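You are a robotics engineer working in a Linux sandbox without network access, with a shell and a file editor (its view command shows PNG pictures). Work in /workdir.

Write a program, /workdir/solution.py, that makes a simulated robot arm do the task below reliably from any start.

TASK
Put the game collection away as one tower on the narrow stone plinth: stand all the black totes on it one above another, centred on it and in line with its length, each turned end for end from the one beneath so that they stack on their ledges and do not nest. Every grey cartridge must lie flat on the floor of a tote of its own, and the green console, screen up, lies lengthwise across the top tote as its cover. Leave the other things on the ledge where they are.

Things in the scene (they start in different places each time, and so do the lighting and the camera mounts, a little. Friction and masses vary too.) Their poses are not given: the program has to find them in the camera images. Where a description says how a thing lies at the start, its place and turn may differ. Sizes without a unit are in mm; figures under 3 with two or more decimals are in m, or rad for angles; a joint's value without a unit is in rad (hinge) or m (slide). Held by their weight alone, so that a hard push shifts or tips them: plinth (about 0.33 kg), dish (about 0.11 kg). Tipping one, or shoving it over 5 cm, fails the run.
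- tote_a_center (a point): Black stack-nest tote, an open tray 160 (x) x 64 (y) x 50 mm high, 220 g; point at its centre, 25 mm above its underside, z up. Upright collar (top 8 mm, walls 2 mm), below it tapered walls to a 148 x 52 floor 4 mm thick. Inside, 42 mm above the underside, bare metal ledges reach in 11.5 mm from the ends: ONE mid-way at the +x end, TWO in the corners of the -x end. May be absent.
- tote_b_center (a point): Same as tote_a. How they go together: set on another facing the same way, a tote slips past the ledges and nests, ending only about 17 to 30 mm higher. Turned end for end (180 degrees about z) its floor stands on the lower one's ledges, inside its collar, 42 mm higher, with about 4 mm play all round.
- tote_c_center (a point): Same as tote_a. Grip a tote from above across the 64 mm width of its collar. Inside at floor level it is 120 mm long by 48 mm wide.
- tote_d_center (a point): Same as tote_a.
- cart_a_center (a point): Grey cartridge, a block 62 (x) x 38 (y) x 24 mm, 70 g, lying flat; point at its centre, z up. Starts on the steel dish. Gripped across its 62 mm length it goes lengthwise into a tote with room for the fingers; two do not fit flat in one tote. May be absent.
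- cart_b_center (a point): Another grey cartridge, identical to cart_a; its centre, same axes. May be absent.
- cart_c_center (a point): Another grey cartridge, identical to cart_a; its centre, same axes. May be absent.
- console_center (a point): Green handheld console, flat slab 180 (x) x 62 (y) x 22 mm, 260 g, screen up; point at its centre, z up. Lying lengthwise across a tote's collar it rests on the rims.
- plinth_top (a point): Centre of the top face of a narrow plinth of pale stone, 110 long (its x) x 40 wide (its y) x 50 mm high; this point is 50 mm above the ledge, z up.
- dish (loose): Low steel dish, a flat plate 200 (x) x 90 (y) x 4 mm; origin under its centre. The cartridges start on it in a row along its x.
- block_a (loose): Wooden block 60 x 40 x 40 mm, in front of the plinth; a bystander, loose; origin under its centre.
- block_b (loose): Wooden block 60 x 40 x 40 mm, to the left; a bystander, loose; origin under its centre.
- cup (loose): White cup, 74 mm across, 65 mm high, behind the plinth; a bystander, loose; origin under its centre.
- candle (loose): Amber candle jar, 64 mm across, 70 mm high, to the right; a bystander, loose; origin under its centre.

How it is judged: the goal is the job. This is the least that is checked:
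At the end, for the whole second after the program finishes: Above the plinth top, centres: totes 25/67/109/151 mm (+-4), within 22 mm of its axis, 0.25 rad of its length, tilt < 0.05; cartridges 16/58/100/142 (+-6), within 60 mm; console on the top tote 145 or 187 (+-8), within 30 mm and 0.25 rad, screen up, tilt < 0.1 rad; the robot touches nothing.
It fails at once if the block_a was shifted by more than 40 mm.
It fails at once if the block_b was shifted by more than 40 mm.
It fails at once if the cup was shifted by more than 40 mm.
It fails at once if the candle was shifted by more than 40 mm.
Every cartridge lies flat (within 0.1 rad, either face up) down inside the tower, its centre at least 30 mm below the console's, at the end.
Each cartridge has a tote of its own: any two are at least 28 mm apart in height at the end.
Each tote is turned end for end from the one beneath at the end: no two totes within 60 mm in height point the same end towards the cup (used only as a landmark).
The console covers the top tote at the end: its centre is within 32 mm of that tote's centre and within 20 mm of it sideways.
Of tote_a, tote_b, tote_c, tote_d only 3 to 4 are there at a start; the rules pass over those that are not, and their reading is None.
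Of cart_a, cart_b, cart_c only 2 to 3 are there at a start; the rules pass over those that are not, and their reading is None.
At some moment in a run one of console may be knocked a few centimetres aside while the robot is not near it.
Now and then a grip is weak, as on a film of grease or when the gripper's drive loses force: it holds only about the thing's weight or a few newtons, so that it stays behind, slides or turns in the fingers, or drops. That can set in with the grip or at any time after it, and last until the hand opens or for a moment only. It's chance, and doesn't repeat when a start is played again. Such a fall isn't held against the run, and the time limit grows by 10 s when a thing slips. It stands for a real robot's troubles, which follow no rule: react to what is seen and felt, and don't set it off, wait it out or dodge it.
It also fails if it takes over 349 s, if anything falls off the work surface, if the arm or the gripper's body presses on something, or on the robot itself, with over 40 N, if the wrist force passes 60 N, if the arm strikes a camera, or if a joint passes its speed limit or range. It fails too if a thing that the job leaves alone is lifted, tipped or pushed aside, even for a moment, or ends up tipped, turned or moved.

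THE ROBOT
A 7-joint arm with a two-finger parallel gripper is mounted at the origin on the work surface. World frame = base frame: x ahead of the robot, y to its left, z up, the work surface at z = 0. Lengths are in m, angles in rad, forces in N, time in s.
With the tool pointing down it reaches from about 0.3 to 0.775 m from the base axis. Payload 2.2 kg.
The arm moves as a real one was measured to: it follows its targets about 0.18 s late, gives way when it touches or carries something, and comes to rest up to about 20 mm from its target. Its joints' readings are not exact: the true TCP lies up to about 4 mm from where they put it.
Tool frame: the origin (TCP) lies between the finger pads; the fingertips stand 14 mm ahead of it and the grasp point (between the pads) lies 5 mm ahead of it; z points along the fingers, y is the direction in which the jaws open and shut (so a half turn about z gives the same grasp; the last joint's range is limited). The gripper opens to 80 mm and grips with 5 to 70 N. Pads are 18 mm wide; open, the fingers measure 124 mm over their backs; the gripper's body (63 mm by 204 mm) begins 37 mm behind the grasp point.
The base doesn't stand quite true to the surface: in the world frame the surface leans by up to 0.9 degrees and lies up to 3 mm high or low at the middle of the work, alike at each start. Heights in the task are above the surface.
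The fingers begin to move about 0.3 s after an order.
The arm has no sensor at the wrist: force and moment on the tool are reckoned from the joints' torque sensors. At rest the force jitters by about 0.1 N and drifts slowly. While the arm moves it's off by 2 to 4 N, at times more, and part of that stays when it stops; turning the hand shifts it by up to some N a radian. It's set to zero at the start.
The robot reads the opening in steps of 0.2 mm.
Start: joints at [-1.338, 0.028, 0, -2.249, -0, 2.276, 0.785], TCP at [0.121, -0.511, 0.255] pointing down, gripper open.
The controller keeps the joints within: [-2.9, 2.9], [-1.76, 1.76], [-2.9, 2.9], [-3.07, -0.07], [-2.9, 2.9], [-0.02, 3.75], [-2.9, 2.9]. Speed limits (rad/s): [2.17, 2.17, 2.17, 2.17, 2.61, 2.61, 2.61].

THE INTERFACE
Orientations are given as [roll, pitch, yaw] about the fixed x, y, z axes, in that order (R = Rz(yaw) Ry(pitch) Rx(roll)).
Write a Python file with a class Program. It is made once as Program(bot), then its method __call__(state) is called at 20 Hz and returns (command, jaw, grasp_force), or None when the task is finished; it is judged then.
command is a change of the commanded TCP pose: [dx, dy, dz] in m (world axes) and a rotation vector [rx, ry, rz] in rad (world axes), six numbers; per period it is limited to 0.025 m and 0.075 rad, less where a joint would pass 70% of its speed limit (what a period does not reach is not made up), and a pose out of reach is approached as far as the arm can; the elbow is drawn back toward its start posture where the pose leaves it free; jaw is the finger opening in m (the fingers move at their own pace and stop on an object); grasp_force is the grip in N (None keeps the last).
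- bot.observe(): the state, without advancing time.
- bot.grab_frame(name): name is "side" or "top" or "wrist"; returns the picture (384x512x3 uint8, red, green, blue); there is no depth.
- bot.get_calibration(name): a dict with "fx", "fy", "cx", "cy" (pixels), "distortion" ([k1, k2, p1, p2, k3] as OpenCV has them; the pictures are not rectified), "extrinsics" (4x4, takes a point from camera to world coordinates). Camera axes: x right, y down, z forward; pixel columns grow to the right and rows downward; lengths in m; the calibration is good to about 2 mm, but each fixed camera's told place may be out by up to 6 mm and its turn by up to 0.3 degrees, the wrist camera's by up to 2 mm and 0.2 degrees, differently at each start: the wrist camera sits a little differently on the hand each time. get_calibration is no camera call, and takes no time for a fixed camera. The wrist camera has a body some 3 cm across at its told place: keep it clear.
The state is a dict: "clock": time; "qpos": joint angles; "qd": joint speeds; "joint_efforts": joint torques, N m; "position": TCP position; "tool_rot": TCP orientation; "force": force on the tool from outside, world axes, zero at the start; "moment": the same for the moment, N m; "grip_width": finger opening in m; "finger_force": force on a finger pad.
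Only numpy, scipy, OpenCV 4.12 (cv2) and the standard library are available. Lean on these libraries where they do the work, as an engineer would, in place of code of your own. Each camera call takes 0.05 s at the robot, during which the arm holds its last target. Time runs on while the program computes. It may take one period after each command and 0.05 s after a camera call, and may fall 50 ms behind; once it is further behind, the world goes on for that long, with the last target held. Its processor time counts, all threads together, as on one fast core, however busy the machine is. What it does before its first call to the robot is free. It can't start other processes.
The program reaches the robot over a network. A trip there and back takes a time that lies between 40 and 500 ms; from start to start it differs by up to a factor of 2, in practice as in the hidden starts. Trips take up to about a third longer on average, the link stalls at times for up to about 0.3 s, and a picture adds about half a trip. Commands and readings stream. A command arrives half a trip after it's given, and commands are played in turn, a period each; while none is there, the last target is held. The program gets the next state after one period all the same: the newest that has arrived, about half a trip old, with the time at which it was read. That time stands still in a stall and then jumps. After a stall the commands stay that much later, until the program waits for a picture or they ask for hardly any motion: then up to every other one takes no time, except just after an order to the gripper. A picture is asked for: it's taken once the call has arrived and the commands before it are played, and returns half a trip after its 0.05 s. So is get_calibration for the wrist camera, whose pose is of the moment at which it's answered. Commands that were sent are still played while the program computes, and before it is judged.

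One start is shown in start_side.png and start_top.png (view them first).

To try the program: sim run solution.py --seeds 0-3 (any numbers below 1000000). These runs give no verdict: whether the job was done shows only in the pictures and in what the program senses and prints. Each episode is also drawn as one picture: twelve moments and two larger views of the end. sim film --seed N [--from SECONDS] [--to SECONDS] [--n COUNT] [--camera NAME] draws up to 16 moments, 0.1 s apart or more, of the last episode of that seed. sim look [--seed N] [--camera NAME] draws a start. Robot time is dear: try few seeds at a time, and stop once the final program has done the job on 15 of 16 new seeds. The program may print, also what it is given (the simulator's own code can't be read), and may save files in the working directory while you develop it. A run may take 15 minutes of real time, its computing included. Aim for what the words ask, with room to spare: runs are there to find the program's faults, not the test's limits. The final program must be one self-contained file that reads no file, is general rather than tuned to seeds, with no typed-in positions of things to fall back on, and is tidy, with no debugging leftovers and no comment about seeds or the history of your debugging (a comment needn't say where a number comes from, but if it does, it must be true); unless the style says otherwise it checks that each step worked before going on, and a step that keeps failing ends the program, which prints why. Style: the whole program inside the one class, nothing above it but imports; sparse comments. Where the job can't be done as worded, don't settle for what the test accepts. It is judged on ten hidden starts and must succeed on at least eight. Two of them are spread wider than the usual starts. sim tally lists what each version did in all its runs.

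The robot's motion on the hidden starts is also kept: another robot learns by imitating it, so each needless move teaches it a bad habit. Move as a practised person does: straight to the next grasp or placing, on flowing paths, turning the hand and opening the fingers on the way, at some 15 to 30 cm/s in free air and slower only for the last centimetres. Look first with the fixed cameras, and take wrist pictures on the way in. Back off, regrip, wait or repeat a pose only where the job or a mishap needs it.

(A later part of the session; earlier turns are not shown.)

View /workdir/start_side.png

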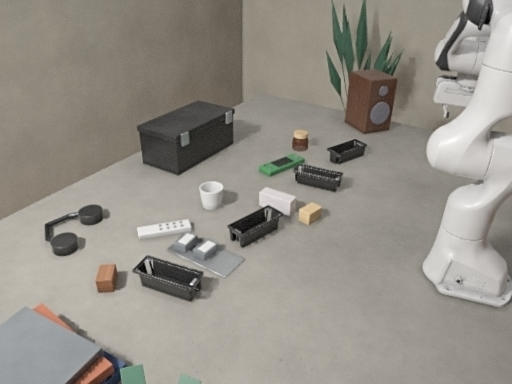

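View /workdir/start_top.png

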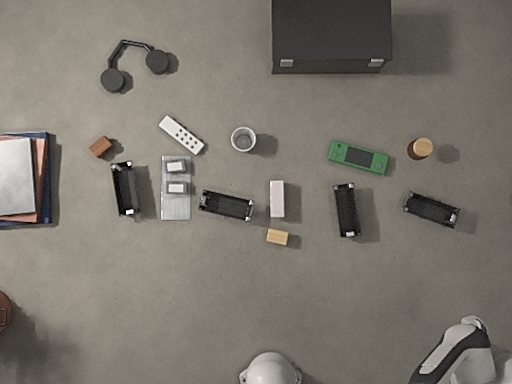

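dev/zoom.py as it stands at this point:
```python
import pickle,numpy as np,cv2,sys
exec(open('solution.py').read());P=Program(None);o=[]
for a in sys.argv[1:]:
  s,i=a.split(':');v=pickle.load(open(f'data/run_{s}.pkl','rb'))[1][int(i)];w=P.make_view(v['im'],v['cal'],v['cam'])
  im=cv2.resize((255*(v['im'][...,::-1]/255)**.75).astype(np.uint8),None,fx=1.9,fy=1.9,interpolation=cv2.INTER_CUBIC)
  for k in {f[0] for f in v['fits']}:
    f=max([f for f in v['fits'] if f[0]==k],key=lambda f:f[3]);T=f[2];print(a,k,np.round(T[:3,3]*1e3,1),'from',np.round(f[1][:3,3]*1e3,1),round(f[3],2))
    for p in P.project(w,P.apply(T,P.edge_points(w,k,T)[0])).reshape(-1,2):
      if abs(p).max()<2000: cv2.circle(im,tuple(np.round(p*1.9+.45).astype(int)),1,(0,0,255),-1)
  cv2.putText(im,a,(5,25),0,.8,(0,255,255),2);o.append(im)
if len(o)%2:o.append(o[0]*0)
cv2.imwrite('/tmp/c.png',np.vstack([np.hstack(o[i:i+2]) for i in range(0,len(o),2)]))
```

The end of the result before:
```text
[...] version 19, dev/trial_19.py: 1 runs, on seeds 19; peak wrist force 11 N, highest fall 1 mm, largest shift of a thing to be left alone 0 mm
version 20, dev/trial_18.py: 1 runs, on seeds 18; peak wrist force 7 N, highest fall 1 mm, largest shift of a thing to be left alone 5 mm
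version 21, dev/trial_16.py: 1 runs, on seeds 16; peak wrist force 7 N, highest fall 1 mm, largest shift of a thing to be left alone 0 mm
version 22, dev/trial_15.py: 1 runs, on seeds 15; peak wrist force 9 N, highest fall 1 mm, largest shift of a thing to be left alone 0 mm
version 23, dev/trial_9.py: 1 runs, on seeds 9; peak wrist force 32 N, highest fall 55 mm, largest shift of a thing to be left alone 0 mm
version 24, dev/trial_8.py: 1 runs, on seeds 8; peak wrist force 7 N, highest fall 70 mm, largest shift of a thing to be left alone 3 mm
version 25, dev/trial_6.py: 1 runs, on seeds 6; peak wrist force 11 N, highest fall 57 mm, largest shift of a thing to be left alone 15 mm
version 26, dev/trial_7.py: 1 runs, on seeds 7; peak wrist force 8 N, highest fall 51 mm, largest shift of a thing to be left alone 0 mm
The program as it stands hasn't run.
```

```bash
cd /workdir; cp data/run_18.pkl data/keep/d18.pkl; cp data/run_15.pkl data/keep/d15.pkl; cp data/run_16.pkl data/keep/d16.pkl; cp data/run_19.pkl data/keep/d19.pkl; python3 dev/show.py 18 | cut -c1-170; ls pics | tail -30; python3 dev/zoom.py 6:9 6:18 7:17 7:18
```

View /tmp/c.png

```text
0.9 JOB loading a cartridge 0.06s lag 0.29 table [0. 0. 0.]
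4.0  locate cartridge pic 1 [561.7 -301.5 6.4 | 0.001 -0.000 1.642] d [-1.6 -7.   2.4] ['1.00'] 0.00s ev 3.89
5.6  picked err [ 0.6  0.   0.1 -1.5  0.9  0.5] w 61.7 f 50 open 0.078 [5.4 -0.0 25.1 | 3.142 0.000 -1.571]
7.8  inhand pic 2 [5.1 -0.7 23.4 | -3.135 0.003 -1.570] d [-0.3 -0.7 -1.8  2.9 -7.1  0.7] 1 ['1.00']
7.8  locate tote pic 2 [454.2 -126.4 5.0 | -0.002 -0.004 -0.700] d [ 1.2 -2.   3.8] ['0.87'] 0.01s ev 3.63
9.8  release err [ 0.9 -0.2  1.6 -2.6 -0.8  4.4] F [ 3.  -5.5  1.8]
10.2 JOB moving a cartridge clear 0.06s lag 0.33 table [ 0.0032 -0.0091 -0.0011]
12.8  locate cartridge pic 3 [625.3 -286.9 7.0 | 0.009 -0.001 1.664] d [ 2.2 -0.1  0.7] ['1.00'] 0.00s ev 3.57
14.5  picked err [-0.5  0.1 -0.  -2.   1.1  1.3] w 37.7 f 50 open 0.054 [-0.1 -0.0 25.0 | -3.142 0.000 0.000]
17.0  release err [-0.3  0.5  2.2 -0.   8.  -2.8] F [ 5.4 -2.7  0.3]
17.4 JOB stacking a tote 0.05s lag 0.34 table [ 0.0032 -0.007  -0.0013]
21.3  locate tote pic 4 [452.3 -125.1 4.0 | -0.003 -0.004 -0.707] d [-1.9  1.4 -1.1] ['0.91'] 0.02s ev 3.52
21.3  locate cartridge pic 4 [455.5 -124.1 4.9 | 0.003 0.005 2.442] d [ 3.2  1.  -3. ] ['1.00'] 0.01s ev 5.54
23.0  picked err [-0.7  0.3  1.6  0.7  1.8 -4. ] w 63.6 f 40 open 0.08 [0.8 -0.0 51.6 | -3.142 0.000 0.000]
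24.7  inhand pic 5 [-0.1 0.1 51.7 | 3.141 -0.001 -0.004] d [-0.9  0.1  0.1 -0.1 -1.  -4.5] 1 ['1.00']
26.5  release err [-1.1 -1.2  3.3  2.4 -2.5  5.2] F [-0.8 -3.7  1.1]
28.4  locate tote pic 6 [562.8 -84.8 52.7 | -0.002 0.003 -0.376] d [ 0.4  1.3 -0.7] ['0.94'] 0.02s ev 2.90
28.4  LOOKBIAS rad 0.2 tan 1.3 z -0.7 plinth [563.0 -85.1 2.5 | 0.005 -0.006 2.758] False
28.4  locate cartridge pic 6 [566.2 -83.3 55.5 | 0.002 -0.003 2.773] d [ 3.5  2.2 -1.5] ['1.00'] 0.00s ev 3.31
28.4 JOB loading a cartridge 0.02s lag 0.32 table [ 0.0032 -0.007  -0.0013]
30.6  locate cartridge pic 7 [410.7 -224.3 5.8 | 0.013 -0.011 2.458] d [1.3 0.2 1.9] ['1.00'] 0.01s ev 2.96
32.3  picked err [-0.4 -1.   1.1 -0.2  1.3 -4.1] w 61.5 f 50 open 0.078 [1.0 -0.0 26.1 | 3.142 0.000 -1.571]
34.6  inhand pic 8 [-1.0 -0.1 27.1 | -3.120 -0.001 -1.567] d [ -2.1  -0.1   1.   -1.4 -21.2   3.6] 1 ['1.00']
34.6  locate tote pic 8 [516.7 -456.7 4.6 | 0.005 -0.001 2.250] d [ 1.2 -0.4  0.9] ['0.92'] 0.01s ev 2.83
36.7  release err [ 1.4  0.4  4.1  1.6 -3.6  3.4] F [ 2.1 -4.9  3.1]
37.1 JOB stacking a tote 0.00s lag 0.31 table [ 0.0029 -0.0088 -0.0035]
39.9  locate tote pic 9 [515.7 -454.4 4.4 | 0.005 -0.002 2.244] d [-1.   2.3 -0.2] ['0.62', '0.74', '0.65', '0.69'] 0.03s ev 3.31
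39.9  locate cartridge pic 9 [520.4 -453.6 8.8 | 0.005 -0.001 2.251] d [4.7 0.8 0.4] ['1.00'] 0.01s ev 2.80
41.6  picked err [-0.9 -0.   0.7  1.7 -0.1 -0.6] w 63.6 f 50 open 0.08 [0.6 -0.0 50.7 | 3.142 0.000 3.142]
44.5  inhand pic 10 [0.3 -0.1 49.2 | -3.141 -0.006 3.137] d [-0.3 -0.1 -1.5 -0.7  5.7 -5.1] 1 ['0.97']
45.9  release err [ 0.7 -0.9  3.2 -2.7 -2.7  0.3] F [-0.3 -2.7 -0.2]
47.8  locate tote pic 11 [563.8 -86.0 94.2 | 0.010 -0.005 2.764] d [ 0.   0.4 -1.5] ['0.91'] 0.02s ev 2.58
47.8  LOOKBIAS rad -0.0 tan 0.4 z -1.5 plinth [563.0 -85.1 2.5 | 0.005 -0.006 2.758] False
47.8  locate cartridge pic 11 [567.7 -83.7 99.0 | 0.010 -0.004 2.768] d [3.9 2.5 0. ] ['1.00'] 0.01s ev 3.60
47.8 JOB stacking a tote 0.00s lag 0.32 table [ 0.0029 -0.0088 -0.0035]
51.0  locate tote pic 12 [424.7 483.0 1.7 | 0.007 0.000 1.726] d [ 1.4  5.  -0.2] ['0.84'] 0.02s ev 2.67
52.7  picked err [ 0.3 -0.3 -0.4 -2.4 -1.7  3.4] w 63.6 f 50 open 0.08 [0.5 -0.0 49.6 | -3.142 0.000 0.000]
56.4  inhand pic 13 [0.2 0.1 49.1 | -3.141 0.005 0.002] d [-0.2  0.1 -0.5  0.4  5.1  1.6] 1 ['0.98']
57.7  release err [ 2.  -0.8  4.   3.2 -7.8 -2.7] F [-1.1 -6.9  4.8]
59.7  locate tote pic 14 [566.4 -86.5 136.4 | -0.001 0.001 -0.382] d [-0.2  0.3 -2.1] ['0.89'] 0.02s ev 3.24
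59.7  LOOKBIAS rad -0.3 tan 0.2 z -2.1 plinth [563.0 -85.1 2.5 | 0.005 -0.006 2.758] False
59.7 JOB stacking a tote 0.00s lag 0.33 table [ 0.0028 -0.0088 -0.0037]
61.4  locate tote pic 15 [479.6 88.2 -1.2 | 0.009 -0.004 2.113] d [-0.4  7.7 -3.9] ['0.65', '0.63', '0.58', '0.61'] 0.02s ev 3.08
63.2  picked err [ 0.1 -0.   1.2  0.1  1.6  1.8] w 63.6 f 39 open 0.08 [-0.0 -0.0 51.2 | 3.142 0.000 3.142]
66.0  inhand pic 16 [4.0 -0.1 47.4 | -3.141 -0.009 -3.139] d [ 4.  -0.1 -3.8 -0.4  9.1  2.4] 3 ['0.56', '0.62', '0.94']
67.5  release err [ 1.  -0.6  3.2  0.6 -3.9 -0.1] F [ 0.1 -2.4 -0.6]
69.6  locate tote pic 17 [567.6 -85.4 178.2 | 0.004 -0.005 2.761] d [-0.5  1.6 -1.9] ['0.97'] 0.01s ev 3.03
69.6  LOOKBIAS rad -0.7 tan 1.5 z -1.9 plinth [563.0 -85.1 2.5 | 0.005 -0.006 2.758] False
69.6 JOB covering the tower 0.00s lag 0.37 table [ 0.0021 -0.0084 -0.0049]
72.6  locate console pic 19 [716.9 277.3 0.7 | 0.007 -0.000 2.744] d [-1.6  3.3  1.7] ['0.90'] 0.01s 
74.3  picked err [ 0.8 -1.2  0.5 -0.1 -2.9 -0.4] w 61.7 f 50 open 0.078 [-1.3 -0.0 21.5 | 3.142 0.000 3.142]
77.0  inhand pic 20 [-1.1 -0.0 20.4 | -3.141 0.012 3.140] d [  0.2  -0.   -1.2  -0.6 -11.7  -1.1] 1 ['0.83']
78.3  release err [-0.2  0.1  3.7  2.6  0.6 -1.2] F [-0.5 -3.1  3.6]
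80.2  locate console pic 21 [568.4 -85.8 229.4 | 0.004 0.001 2.761] d [ 0.4 -0.  -1. ] ['0.91'] 0.01s 
80.2  LOOKBIAS rad 0.3 tan 0.0 z -1.0 plinth [563.0 -85.1 2.5 | 0.005 -0.006 2.758] False
80.2 JOB None 0.00s lag 0.33 table [ 0.0021 -0.0084 -0.0049]
film_27_0.png
film_28_1.png
film_69_1.png
film_70_1.png
film_71_1.png
film_72_2.png
film_73_5.png
film_74_2.png
film_75_2.png
film_76_0.png
film_77_5.png
film_78_3.png
film_79_2.png
film_81_3.png
film_82_2.png
film_83_16.png
film_84_15.png
film_85_19.png
film_86_18.png
film_87_9.png
film_88_8.png
film_89_6.png
film_90_7.png
look_1.png
look_2.png
6:9 tote [ 475.2 -482.9   -5.6] from [ 474.7 -482.7   -3.4] 0.54
6:9 cartridge [ 448.3 -451.3  111.6] from [ 449.3 -452.7  109.2] 1.0
6:18 tote [ 474.5 -484.8   -1.4] from [ 475.2 -482.9   -5.6] 0.67
6:18 cartridge [ 444.6 -447.9  109.2] from [ 445.6 -449.4  108.9] 1.0
7:17 tote [447.2 111.7 205.8] from [446.2 113.2 207.2] 0.8
7:18 tote [449.6 115.8 202.7] from [449.7 115.9 202.8] 0.8
```

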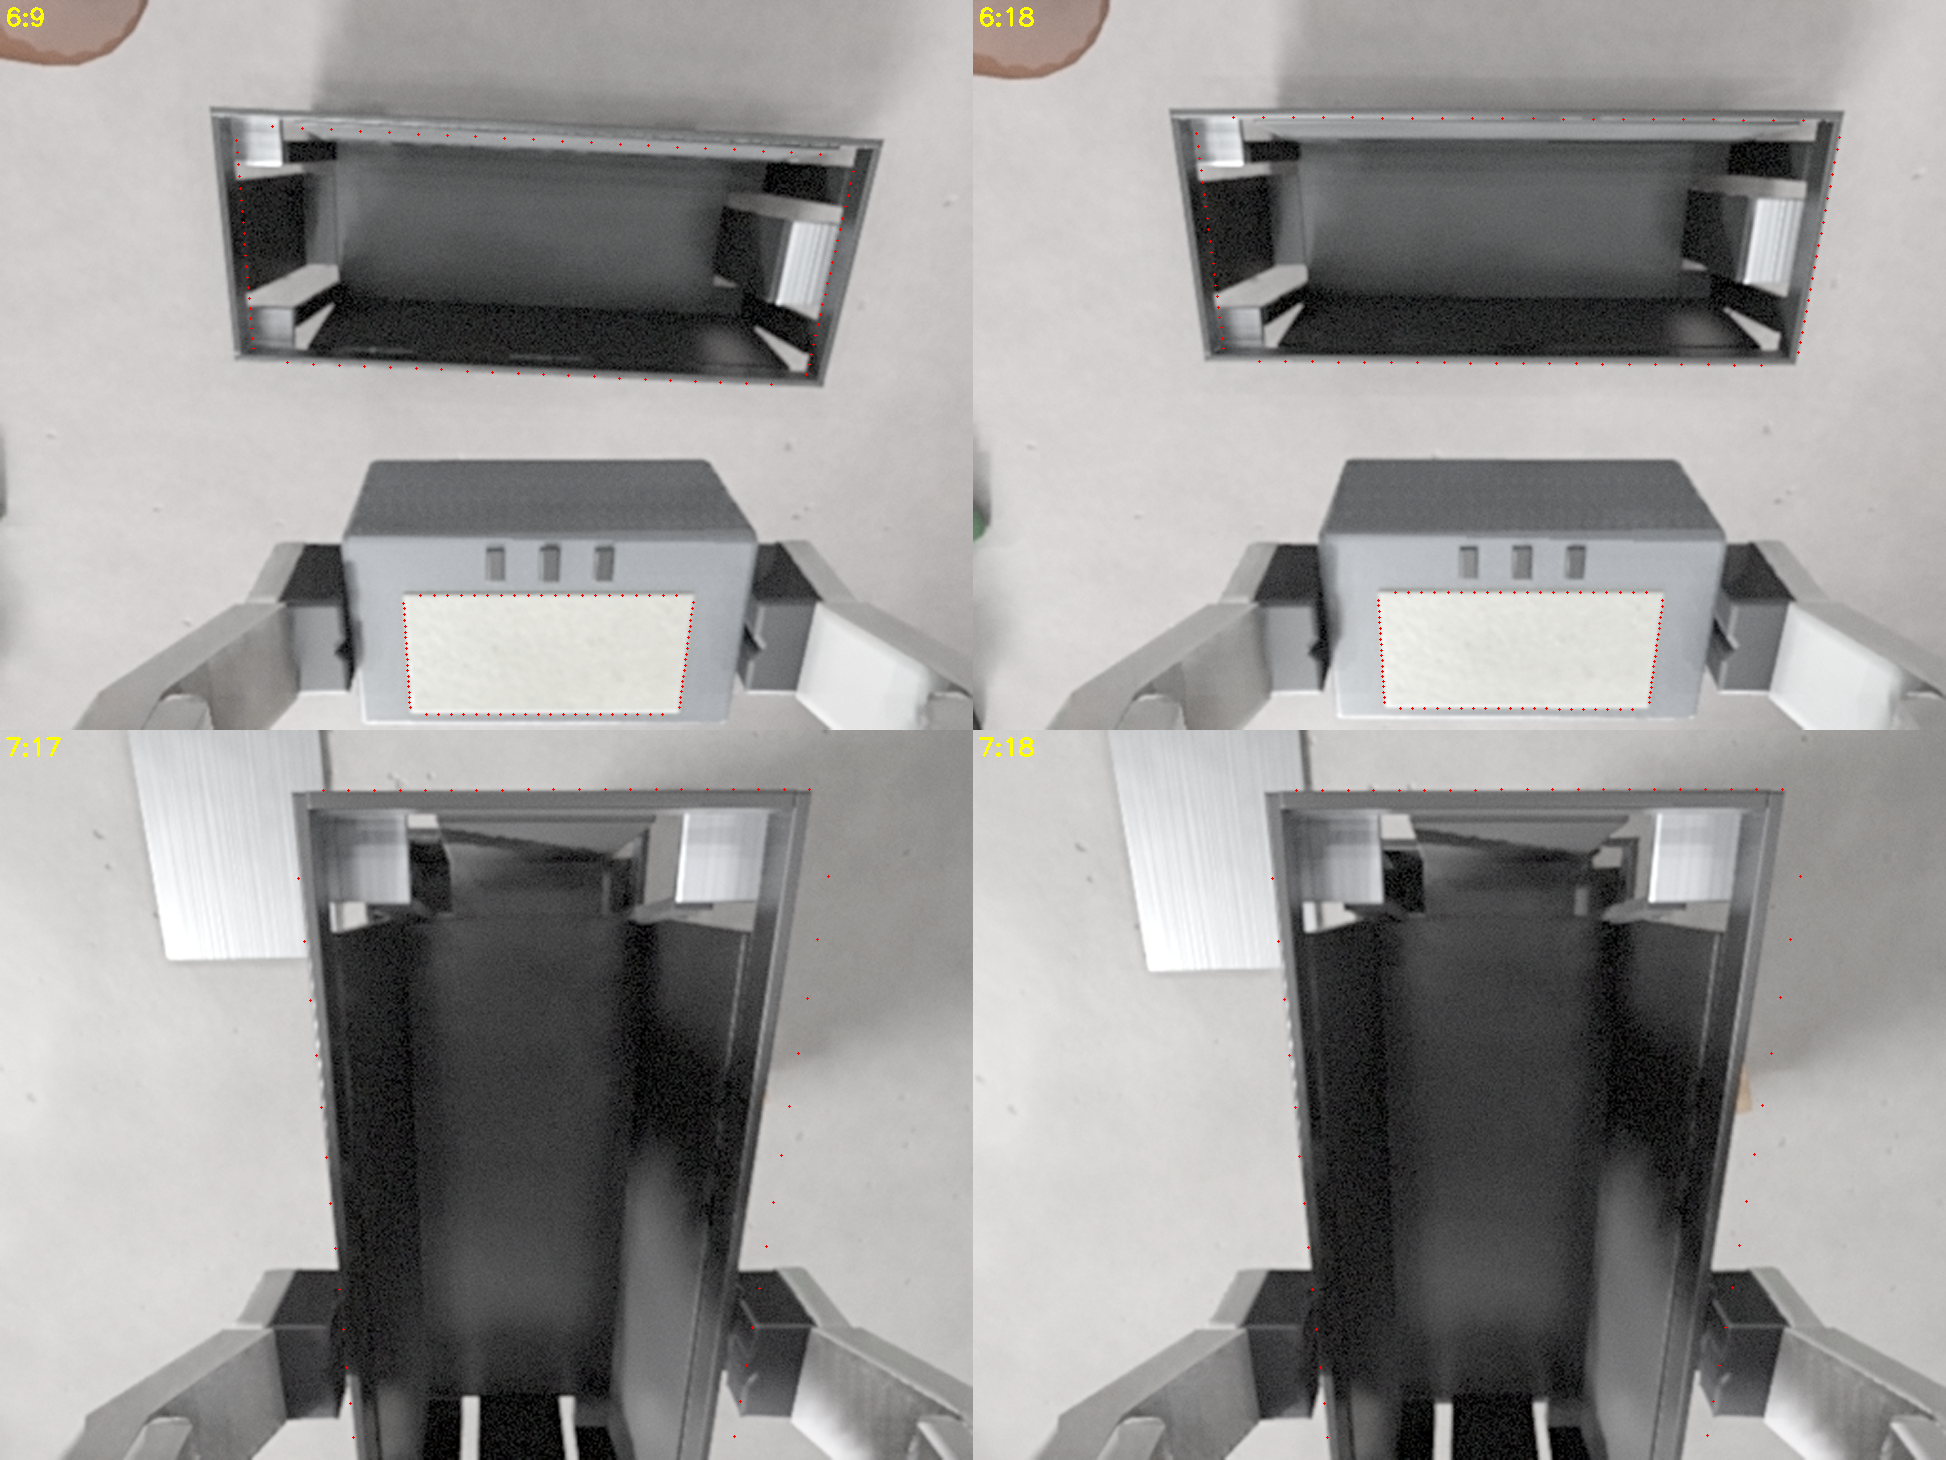

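```bash
cd /workdir; cat > dev/topdiff.py <<'E'
import pickle,numpy as np,cv2,sys
o=[]
for s in sys.argv[1:]:
    V=[v for v in pickle.load(open(s,'rb'))[1] if v['cal']['fx']>400 or v['cam'][2,3]>.7]
    a,b=V[0]['im'],V[-1]['im']
    g=lambda i:cv2.resize(cv2.cvtColor(i,cv2.COLOR_RGB2GRAY),None,fx=3,fy=3,interpolation=cv2.INTER_CUBIC)
    o.append(np.dstack([g(a),g(b),g(b)]))
cv2.imwrite('/tmp/c.png',np.vstack(o))
E
python3 dev/topdiff.py data/keep/d18.pkl
```

View /tmp/c.png

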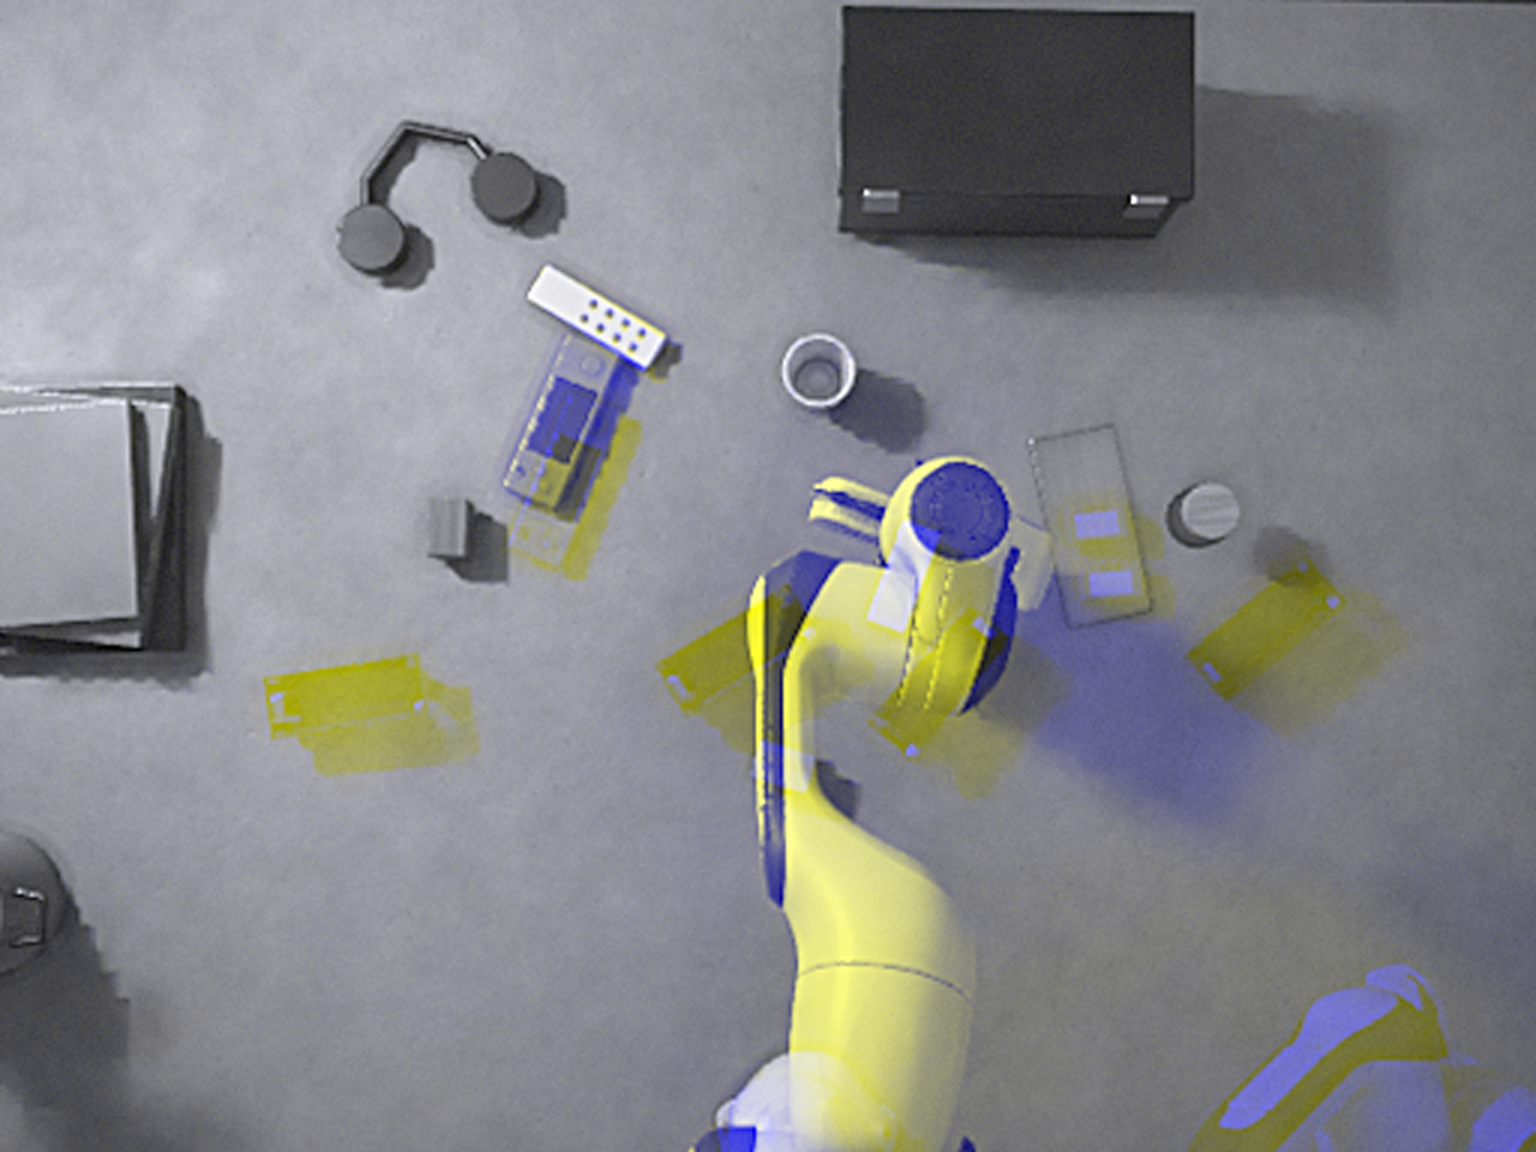

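```bash
cd /workdir; sim film --seed 18 --from 0 --to 80 --n 16 --camera top; sim film --help | head -30; python3 dev/show.py 6 | cut -c1-150 | head -80
```

```text
picture: /workdir/pics/part_0_18.png
usage: sim film [-h] [--seed SEED] [--from START] [--to STOP] [--n N]
                [--camera CAMERA]

options:
  -h, --help       show this help message and exit
  --seed SEED
  --from START
  --to STOP
  --n N
  --camera CAMERA
0.8 JOB loading a cartridge 0.03s lag 0.30 table [0. 0. 0.]
5.2  locate cartridge pic 1 [528.0 266.4 4.2 | 0.001 -0.000 1.426] d [2.4 2.5 0.2] ['1.00'] 0.00s ev 3.48
7.0  picked err [ 0.6 -0.2 -0.1 -3.2 -1.9 -0.1] w 61.7 f 50 open 0.078 [-0.7 -0.0 24.9 | 3.142 0.000 -1.571]
7.7 MISHAP injected cartridge [514.9 303.1 84.9 | -3.141 0.000 0.156]
8.6 MISHAP w 50.2 f 0 [490.6 376.1 123.7 | -3.138 -0.004 0.762]
8.9 JOB finding a cartridge 0.00s lag 0.35 table [0.0001 0.0001 0.0005]
10.2  locate cartridge pic 2 [502.9 343.3 6.1 | -0.000 0.002 2.024] d [ 12.8 -32.4   5.8] ['1.00'] 0.02s ev 2.78
10.2 JOB loading a cartridge 0.03s lag 0.32 table [0.0001 0.0001 0.0005]
11.8  locate cartridge pic 3 [504.0 342.3 4.5 | 0.001 0.003 2.020] d [ 1.1 -1.  -1.6] ['1.00'] 0.01s ev 3.63
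13.6  picked err [-0.2  0.2  0.1 -0.3 -0.9 -1.6] w 61.7 f 50 open 0.078 [0.1 -0.0 25.1 | 3.142 0.000 -1.571]
15.6  inhand pic 4 [-1.7 0.1 25.5 | -3.130 -0.026 -1.567] d [ -1.7   0.1   0.4 -25.8 -11.9   3.7] 1 ['0.94']
15.6  locate tote pic 4 [508.8 435.4 2.3 | 0.000 0.001 -0.656] d [1.2 0.7 2. ] ['0.91'] 0.01s ev 2.74
17.7  release err [ 0.6  0.2  2.5 -1.6 -2.4  1.2] F [-7.3 -5.6 -0.1]
18.1 JOB stacking a tote 0.02s lag 0.33 table [-0.0005 -0.0013  0.0053]
20.9  locate tote pic 5 [508.0 437.1 0.7 | -0.001 0.001 -0.652] d [-0.9  1.7 -1.6] ['0.84'] 0.01s ev 3.47
20.9  locate cartridge pic 5 [510.1 438.3 3.6 | 0.001 0.000 2.506] d [ 2.1  1.2 -1.2] ['1.00'] 0.01s ev 1.84
22.6  picked err [-0.3 -0.9  1.4 -0.6  1.6 -1.1] w 63.6 f 50 open 0.08 [-0.2 -0.0 51.4 | -3.142 0.000 0.000]
25.2  inhand pic 6 [0.7 -0.2 50.4 | 3.140 0.007 -0.001] d [ 0.9 -0.2 -1.  -1.3  7.  -0.5] 1 ['1.00']
26.9  release err [ 0.1 -1.5  4.5  0.4  0.7 -7. ] F [-6.2 -1.2  0.4]
28.9  locate tote pic 7 [461.2 57.0 52.6 | 0.005 0.003 -0.140] d [ 0.5  1.1 -0.4] ['1.00'] 0.02s ev 3.02
28.9  LOOKBIAS rad 0.6 tan 1.0 z -0.4 plinth [460.6 57.6 0.0 | -0.004 -0.001 3.008] False
28.9  locate cartridge pic 7 [463.0 58.9 56.3 | -0.005 -0.003 3.017] d [ 2.   2.5 -0.5] ['1.00'] 0.01s ev 3.34
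28.9 JOB loading a cartridge 0.02s lag 0.34 table [-0.0005 -0.0013  0.0053]
31.0  locate cartridge pic 8 [655.0 239.7 3.1 | 0.002 -0.005 1.425] d [-1.1 -1.6 -1.5] ['1.00'] 0.01s ev 3.85
32.8  picked err [-0.2  0.5  0.7  0.6 -0.3 -0.7] w 61.7 f 50 open 0.078 [0.3 -0.0 25.7 | 3.142 0.000 -1.571]
36.9  inhand pic 9 [-1.4 -0.3 23.3 | -3.138 -0.001 -1.574] d [-1.7 -0.3 -2.3 -1.4 -3.4 -3. ] 1 ['1.00']
36.9  locate tote pic 9 [475.2 -482.9 -5.6 | -0.009 -0.002 -2.378] d [-5.2  1.3 -2.1] ['0.54', '0.54', '0.31', '0.36'] 0.03s ev 3.54
40.0  inhand pic 10 [-1.6 -0.3 23.4 | -3.135 -0.002 -1.576] d [-0.2  0.   0.1 -0.6 -3.4 -2.3] 1 ['1.00']
42.9  inhand pic 11 [-1.5 -0.3 23.4 | -3.138 -0.003 -1.577] d [ 0.1  0.   0.  -1.3  3.5 -1. ] 1 ['1.00']
45.6  inhand pic 12 [-1.5 -0.2 23.4 | -3.139 -0.004 -1.578] d [-0.   0.   0.  -0.6  0.3 -0.6] 1 ['1.00']
45.6 MISHAP w 61.7 f 50 [476.7 -484.9 46.3 | -3.137 0.006 -0.814]
49.5  inhand pic 13 [-1.5 -0.2 23.4 | -3.140 -0.008 -1.577] d [-0.   0.1 -0.1 -3.8  1.6  0.7] 1 ['1.00']
52.0  inhand pic 14 [-1.6 -0.1 23.3 | -3.140 -0.011 -1.576] d [-0.1  0.1 -0.1 -3.3 -0.3  0.9] 1 ['1.00']
54.4  inhand pic 15 [-1.6 -0.1 23.2 | -3.140 -0.013 -1.576] d [ 0.   0.  -0.1 -2.2  0.2  0.3] 1 ['1.00']
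54.4  release err [ 0.1 -0.1 -0.4 -0.5  1.1  0.9] F [-3.3  2.6 -2.3]
55.1 JOB finding a cartridge 0.00s lag 0.33 table [-0.0016 -0.0058  0.0083]
57.0  locate cartridge pic 16 [413.1 -420.3 5.9 | 0.010 0.001 0.760] d [  3.    4.8 -14.3] ['0.42', '0.42', '1.00'] 0.04s ev 2.84
57.0 JOB loading a cartridge 0.02s lag 0.32 table [-0.0016 -0.0058  0.0083]
58.5  locate cartridge pic 17 [412.1 -420.0 4.7 | 0.010 0.001 0.766] d [-0.9  0.3 -1.2] ['1.00'] 0.01s ev 3.32
60.3  picked err [ 0.2 -0.3  0.3 -0.3  0.6 -2. ] w 61.7 f 50 open 0.078 [-0.4 -0.0 25.3 | 3.142 0.000 -1.571]
61.8  inhand pic 18 [-2.1 -0.3 25.0 | 3.137 -0.002 -1.571] d [-1.7 -0.3 -0.4 -2.3  4.6 -0.6] 1 ['1.00']
61.8  locate tote pic 18 [474.5 -484.8 -1.4 | -0.006 -0.002 -2.378] d [-0.7 -2.   4.2] ['0.24', '0.34', '0.67', '0.65'] 0.04s ev 3.13
63.5 MISHAP injected cartridge [476.1 -487.0 26.2 | -3.138 0.015 -0.808]
63.9  release err [ 0.9 -1.9  8.2 -3.  -1.9 -5.1] F [-4.2  0.2  5.8]
64.3 JOB stacking a tote 0.01s lag 0.32 table [-0.0016 -0.0058  0.0083]
67.1  locate tote pic 19 [479.6 -483.9 5.5 | -0.005 0.000 -2.378] d [5.1 1.  6.9] ['0.95'] 0.02s ev 3.19
67.1  locate cartridge pic 19 [477.3 -488.9 8.7 | 0.005 0.000 0.756] d [-2.4 -5.  -0.9] ['1.00'] 0.01s ev 3.13
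68.8  picked err [-1.1  0.3  0.7 -0.7  1.3  1.9] w 63.6 f 50 open 0.08 [0.6 -0.0 50.7 | 3.142 0.000 3.142]
70.5 MISHAP injected tote [469.5 -193.0 157.5 | -3.133 0.003 0.277]
71.5 MISHAP w 52.2 f 0 [466.2 -56.2 183.9 | 3.140 -0.004 0.030]
71.9 JOB finding a tote 0.00s lag 0.51 table [-0.0016 -0.0058  0.0083]
73.6  locate tote pic 20 [416.3 -80.8 -5.0 | -0.010 -0.003 -2.853] d [-50.7 -24.6  -3.1] ['0.80', '0.87', '0.70', '0.65', '0.29', '0.33', '0.38', '0.3
73.6 JOB checking the tower 0.00s lag 0.34 table [-0.0016 -0.0058  0.0083]
75.6  locate tote pic 21 [462.5 56.7 53.6 | 0.004 0.003 -0.141] d [1.5 0.2 0.7] ['0.98'] 0.02s ev 3.18
75.6  locate cartridge pic 21 [464.3 58.7 57.6 | -0.004 -0.003 3.014] d [1.8 2.  0. ] ['1.00'] 0.01s ev 3.33
75.6 JOB stacking a tote 0.02s lag 0.34 table [-0.0016 -0.0058  0.0083]
77.2  locate tote pic 22 [417.5 -83.6 -0.9 | -0.008 -0.005 -2.842] d [ 1.2 -2.8  4.1] ['0.61', '0.61', '0.46', '0.66'] 0.03s ev 3.17
77.2  locate cartridge pic 22 [393.9 -92.9 7.3 | 0.007 0.006 0.314] d [-23.6  -9.3   4.2] ['1.00'] 0.01s ev 3.31
78.9  picked err [ 0.3 -0.6  0.8  0.1  1.3 -3.1] w 63.6 f 50 open 0.08 [-0.1 -0.0 50.8 | 3.142 0.000 3.142]
81.0  inhand pic 23 [4.2 -0.1 46.5 | -3.139 -0.015 3.137] d [ 4.3 -0.1 -4.3 -2.1 14.8 -4.8] 3 ['0.60', '0.49', '1.00']
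82.5  release err [ 1.6  1.6  1.6  2.9 -6.2  3.1] F [-5.6  0.2 -0.8]
84.4  locate tote pic 24 [462.7 58.6 94.7 | -0.008 -0.002 3.003] d [-1. -0. -1.] ['1.00'] 0.02s ev 3.17
84.4  LOOKBIAS rad -1.0 tan 0.1 z -1.0 plinth [460.6 57.6 0.0 | -0.004 -0.001 3.008] False
84.4  locate cartridge pic 24 [432.7 61.5 97.8 | 0.008 0.002 -0.130] d [-30.6   3.   -1.4] ['1.00'] 0.01s ev 3.38
84.4 JOB stacking a tote 0.01s lag 0.33 table [-0.0016 -0.0058  0.0083]
86.5  locate tote pic 25 [533.1 -112.7 3.7 | 0.008 0.001 0.853] d [ 0.  -2.8  6.4] ['0.96'] 0.02s ev 2.48
88.1  picked err [ 0.6  0.2  1.1  0.7 -0.3  4. ] w 63.6 f 50 open 0.08 [-0.6 -0.0 51.1 | -3.142 0.000 0.000]
90.7  inhand pic 26 [0.1 -0.2 51.3 | 3.141 -0.002 0.002] d [ 0.7 -0.2  0.2 -1.  -1.5  1.8] 1 ['1.00']
92.0  release err [ 0.6  1.4  2.3  0.6 -3.   2.9] F [-5.9 -2.1 -0.6]
94.1  locate tote pic 27 [462.4 60.0 136.9 | 0.005 0.006 -0.132] d [-0.8  0.6 -1. ] ['0.97'] 0.02s ev 3.25
94.1  LOOKBIAS rad -0.7 tan 0.7 z -1.0 plinth [460.6 57.6 0.0 | -0.004 -0.001 3.008] False
94.1 JOB covering the tower 0.00s lag 0.34 table [-0.0003 -0.0035  0.006 ]
96.9  locate console pic 29 [624.8 -273.3 4.4 | -0.004 0.001 2.622] d [0.4 0.1 6.7] ['0.89'] 0.01s 
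98.6  picked err [ 0.8  0.7  1.2  4.  -3.4  2.1] w 61.7 f 50 open 0.078 [-0.4 -0.0 22.2 | 3.142 0.000 3.142]
101.4  inhand pic 30 [-2.2 -0.1 22.4 | -3.140 0.010 3.137] d [ -1.8  -0.1   0.2  -1.8 -10.4  -4.1] 1 ['0.84']
102.7  release err [-0.7  1.4  2.1  0.2  1.7  5. ] F [-5.9 -0.8  0.2]
104.7  locate console pic 31 [460.9 60.6 186.7 | -0.004 -0.007 3.014] d [-0.6  0.4 -1.4] ['0.89'] 0.01s 
104.7  LOOKBIAS rad -0.5 tan 0.5 z -1.4 plinth [460.6 57.6 0.0 | -0.004 -0.001 3.008] False
104.7 JOB None 0.00s lag 0.35 table [-0.0003 -0.0035  0.006 ]
```

View /workdir/pics/part_0_18.png

```bash
cd /workdir; python3 - <<'E'
import pickle,numpy as np,cv2
exec(open('solution.py').read())
for f in('d18','c6'):
    P=Program(None);v=pickle.load(open(f'data/keep/{f}.pkl','rb'))[1][0]
    for t in P.find_things(P.make_view(v['im'],v['cal'],v['cam'])): print(f,t.kind,np.round(t.T[:2,3]*1e3),round(P.heading(t.T),2))
V=pickle.load(open(f'data/keep/d18.pkl','rb'))[1]
ims=[cv2.putText(V[i]['im'][...,::-1].copy(),str(i),(5,25),0,.8,(0,255,255),2) for i in (0,2,4,5,6,10,11,13,14,15,16,17)]
cv2.imwrite('/tmp/c.png',np.vstack([np.hstack(ims[i:i+4]) for i in (0,4,8)]))
E
```

View /tmp/c.png

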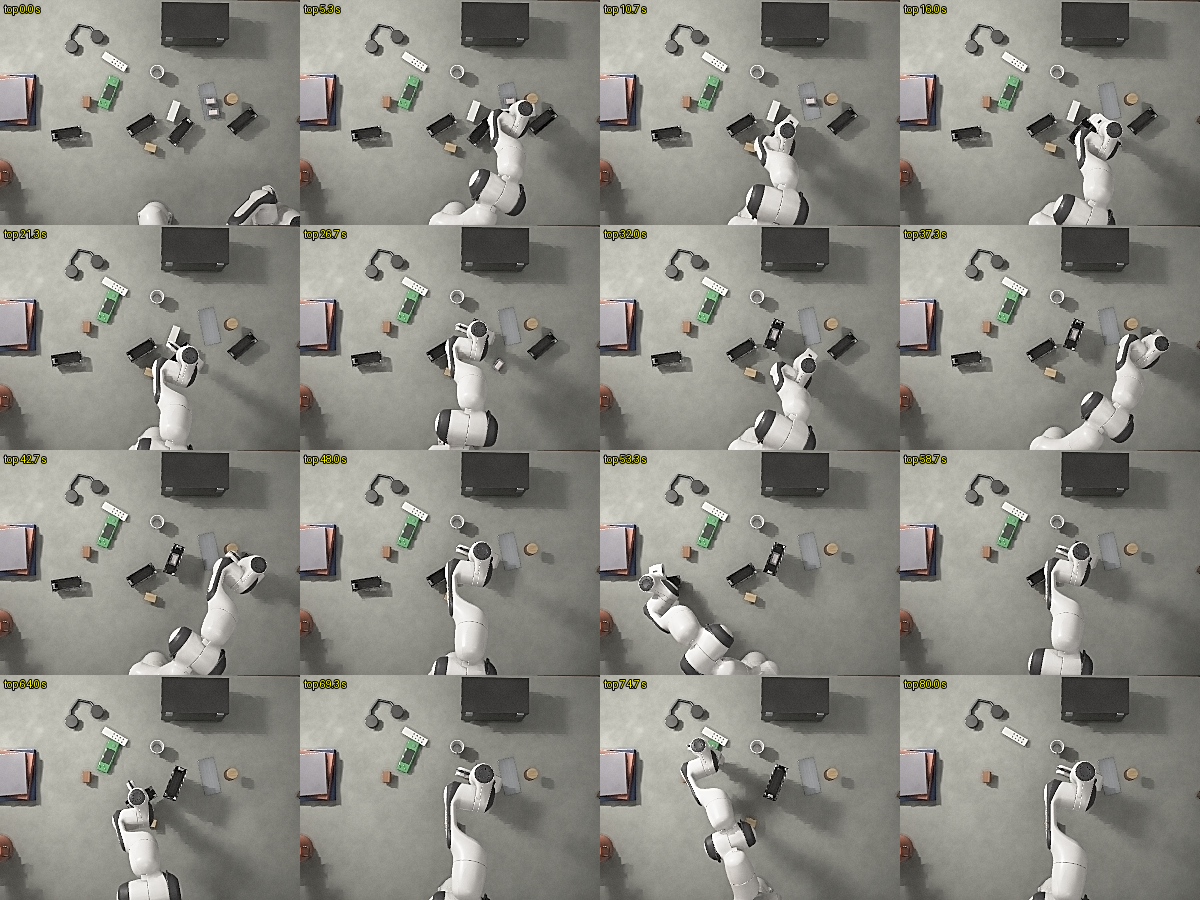

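```text
d18 cup [769.  12.] 0.0
d18 candle [ 631. -385.] 0.0
d18 block [600. 391.] 0.01
d18 block [358.  35.] 1.3
d18 console [657. 274.] 2.79
d18 plinth [561. -79.] 2.8
d18 remote [826. 245.] 1.02
d18 tote [423. 486.] 1.74
d18 tote [ 516. -448.] 2.29
d18 tote [480.  88.] 2.14
d18 tote [ 455. -117.] -0.6
d18 cartridge [ 563. -294.] 1.64
d18 cartridge [ 624. -279.] 1.75
c6 cup [712.  60.] 0.0
c6 candle [ 631. -432.] 0.0
c6 block [638. 458.] 2.6
c6 block [384. -24.] 2.52
c6 console [ 621. -319.] 2.66
c6 plinth [462.  55.] 3.04
c6 remote [836. 192.] 0.91
c6 tote [505. 432.] -0.63
c6 tote [ 478. -487.] -2.33
c6 tote [ 532. -113.] 0.93
c6 cartridge [526. 264.] 1.41
c6 cartridge [653. 238.] 1.5
```

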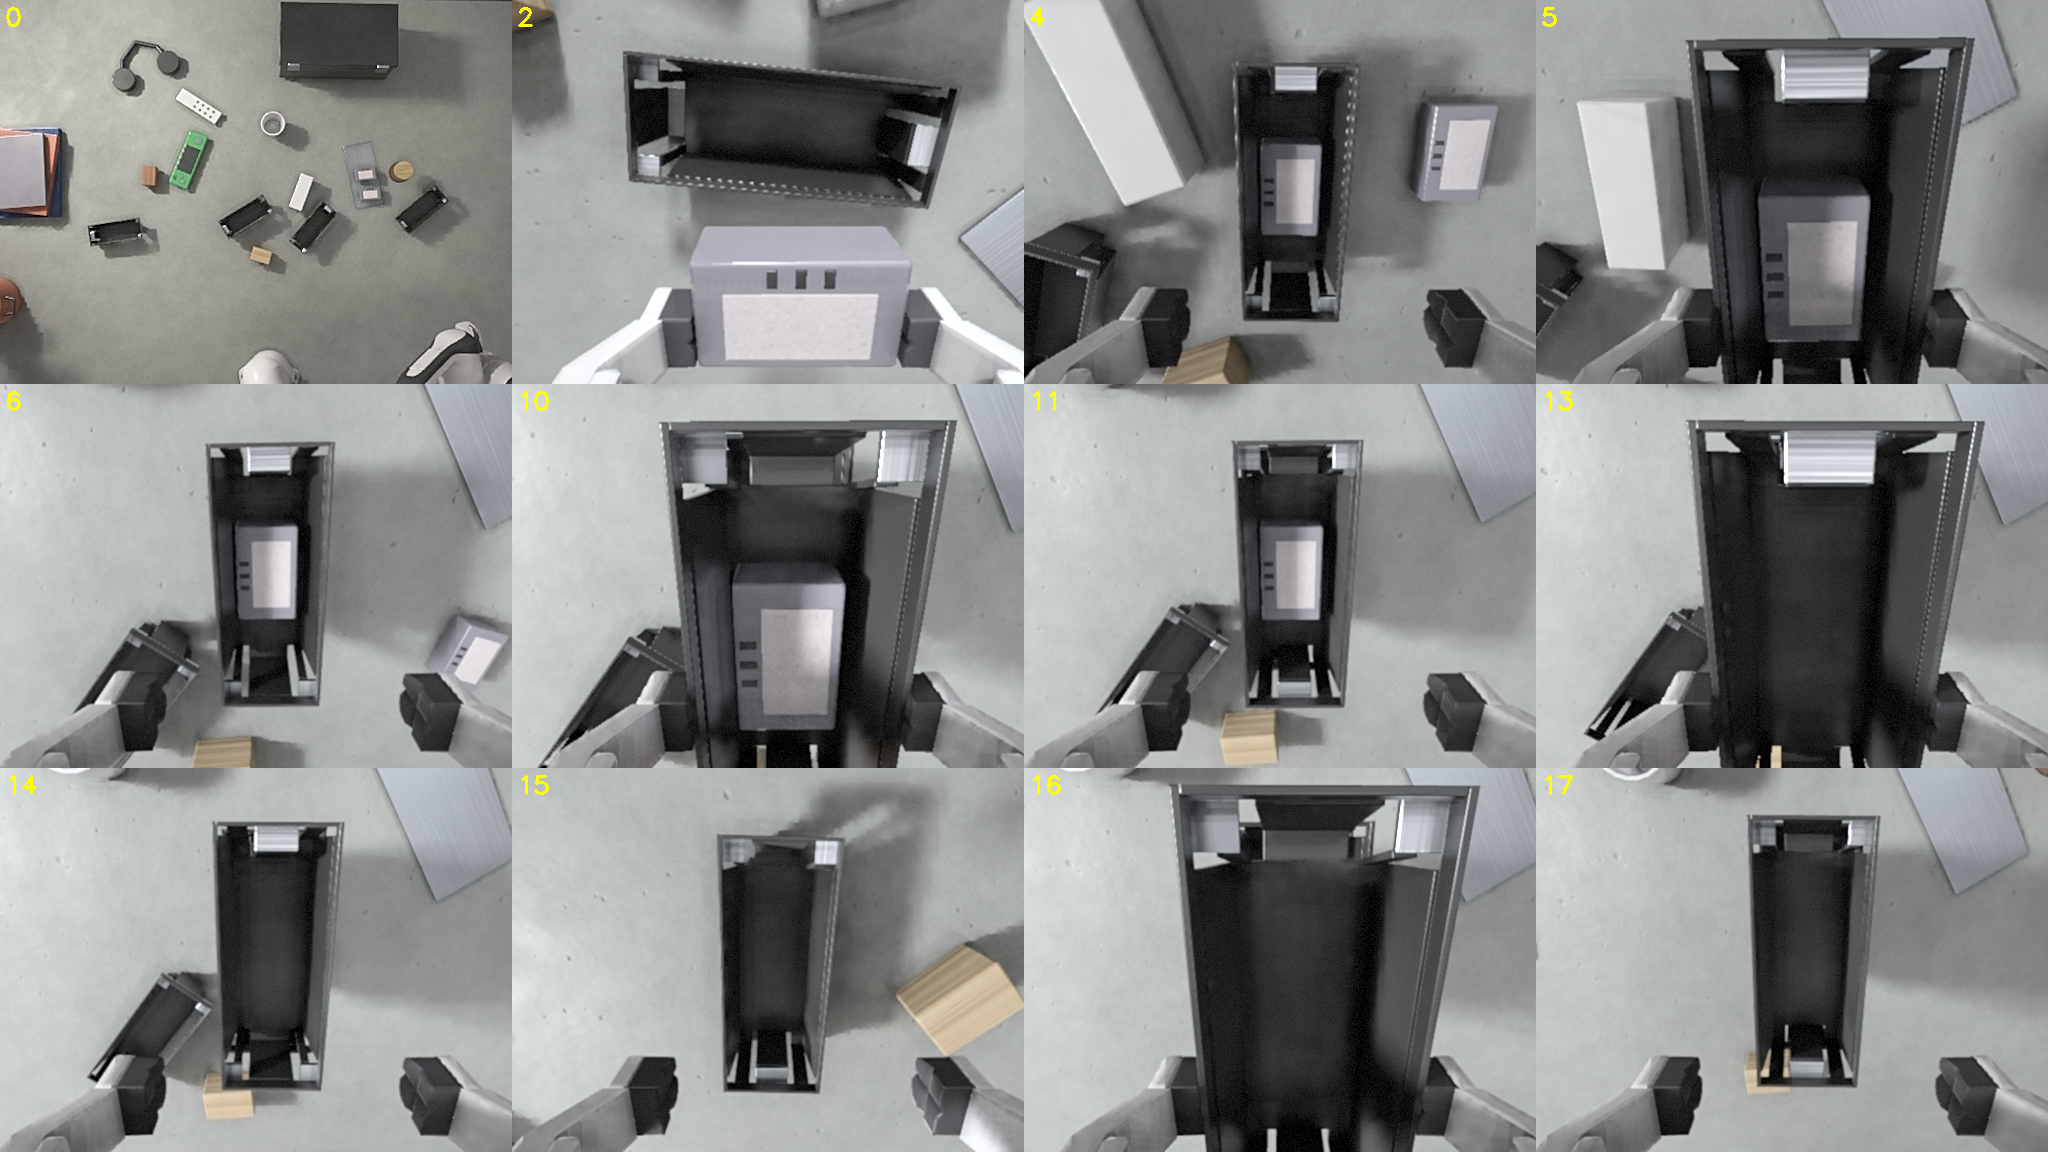

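```bash
cd /workdir; python3 - <<'E'
import pickle,numpy as np,cv2
exec(open('solution.py').read())
P=Program(None);V=pickle.load(open(f'data/keep/d18.pkl','rb'))[1]
th=P.find_things(P.make_view(V[0]['im'],V[0]['cal'],V[0]['cam']))
for i in (0,18):
    w=P.make_view(V[i]['im'],V[i]['cal'],V[0]['cam'])
    for t in th:
        if t.kind in('remote','block'):
            T,a=P.fit(w,t.kind,t.T,(.01,.01,1e-4,1e-3,1e-3,.1),(3,2,2));print(i,t.kind,np.round(T[:2,3]*1e3,1),round(P.heading(T),3),round(a,2))
b=[t for t in th if t.kind=='block'][1]
for i in (4,6,11,14,15,17):
    w=P.make_view(V[i]['im'],V[i]['cal'],V[i]['cam'])
    T,a=P.fit(w,'block',P.nudged(b.T,[0,0,.003,0,0,0]),(.01,.01,1e-3,1e-3,1e-3,.1),(10,6,3,2));print(i,np.round(T[:2,3]*1e3,1),round(P.heading(T),3),round(a,2))
E
```

```text
0 block [599.7 392.4] -0.028 0.94
0 block [357.5  35. ] 1.298 0.89
0 remote [825.7 244.6] 1.019 0.75
18 block [599.7 391.8] -0.012 0.96
18 block [356.8  32.5] 1.316 0.12
18 remote [828.2 243.7] 1.058 0.75
4 [366.5  38. ] 1.276 0.82
6 [364.6  40.8] 1.265 1.0
11 [364.8  41.4] 1.234 0.81
14 [366.7  41.5] 1.264 0.57
15 [360.5  38.6] 1.277 0.48
17 [365.9  42.3] 1.282 0.57
```

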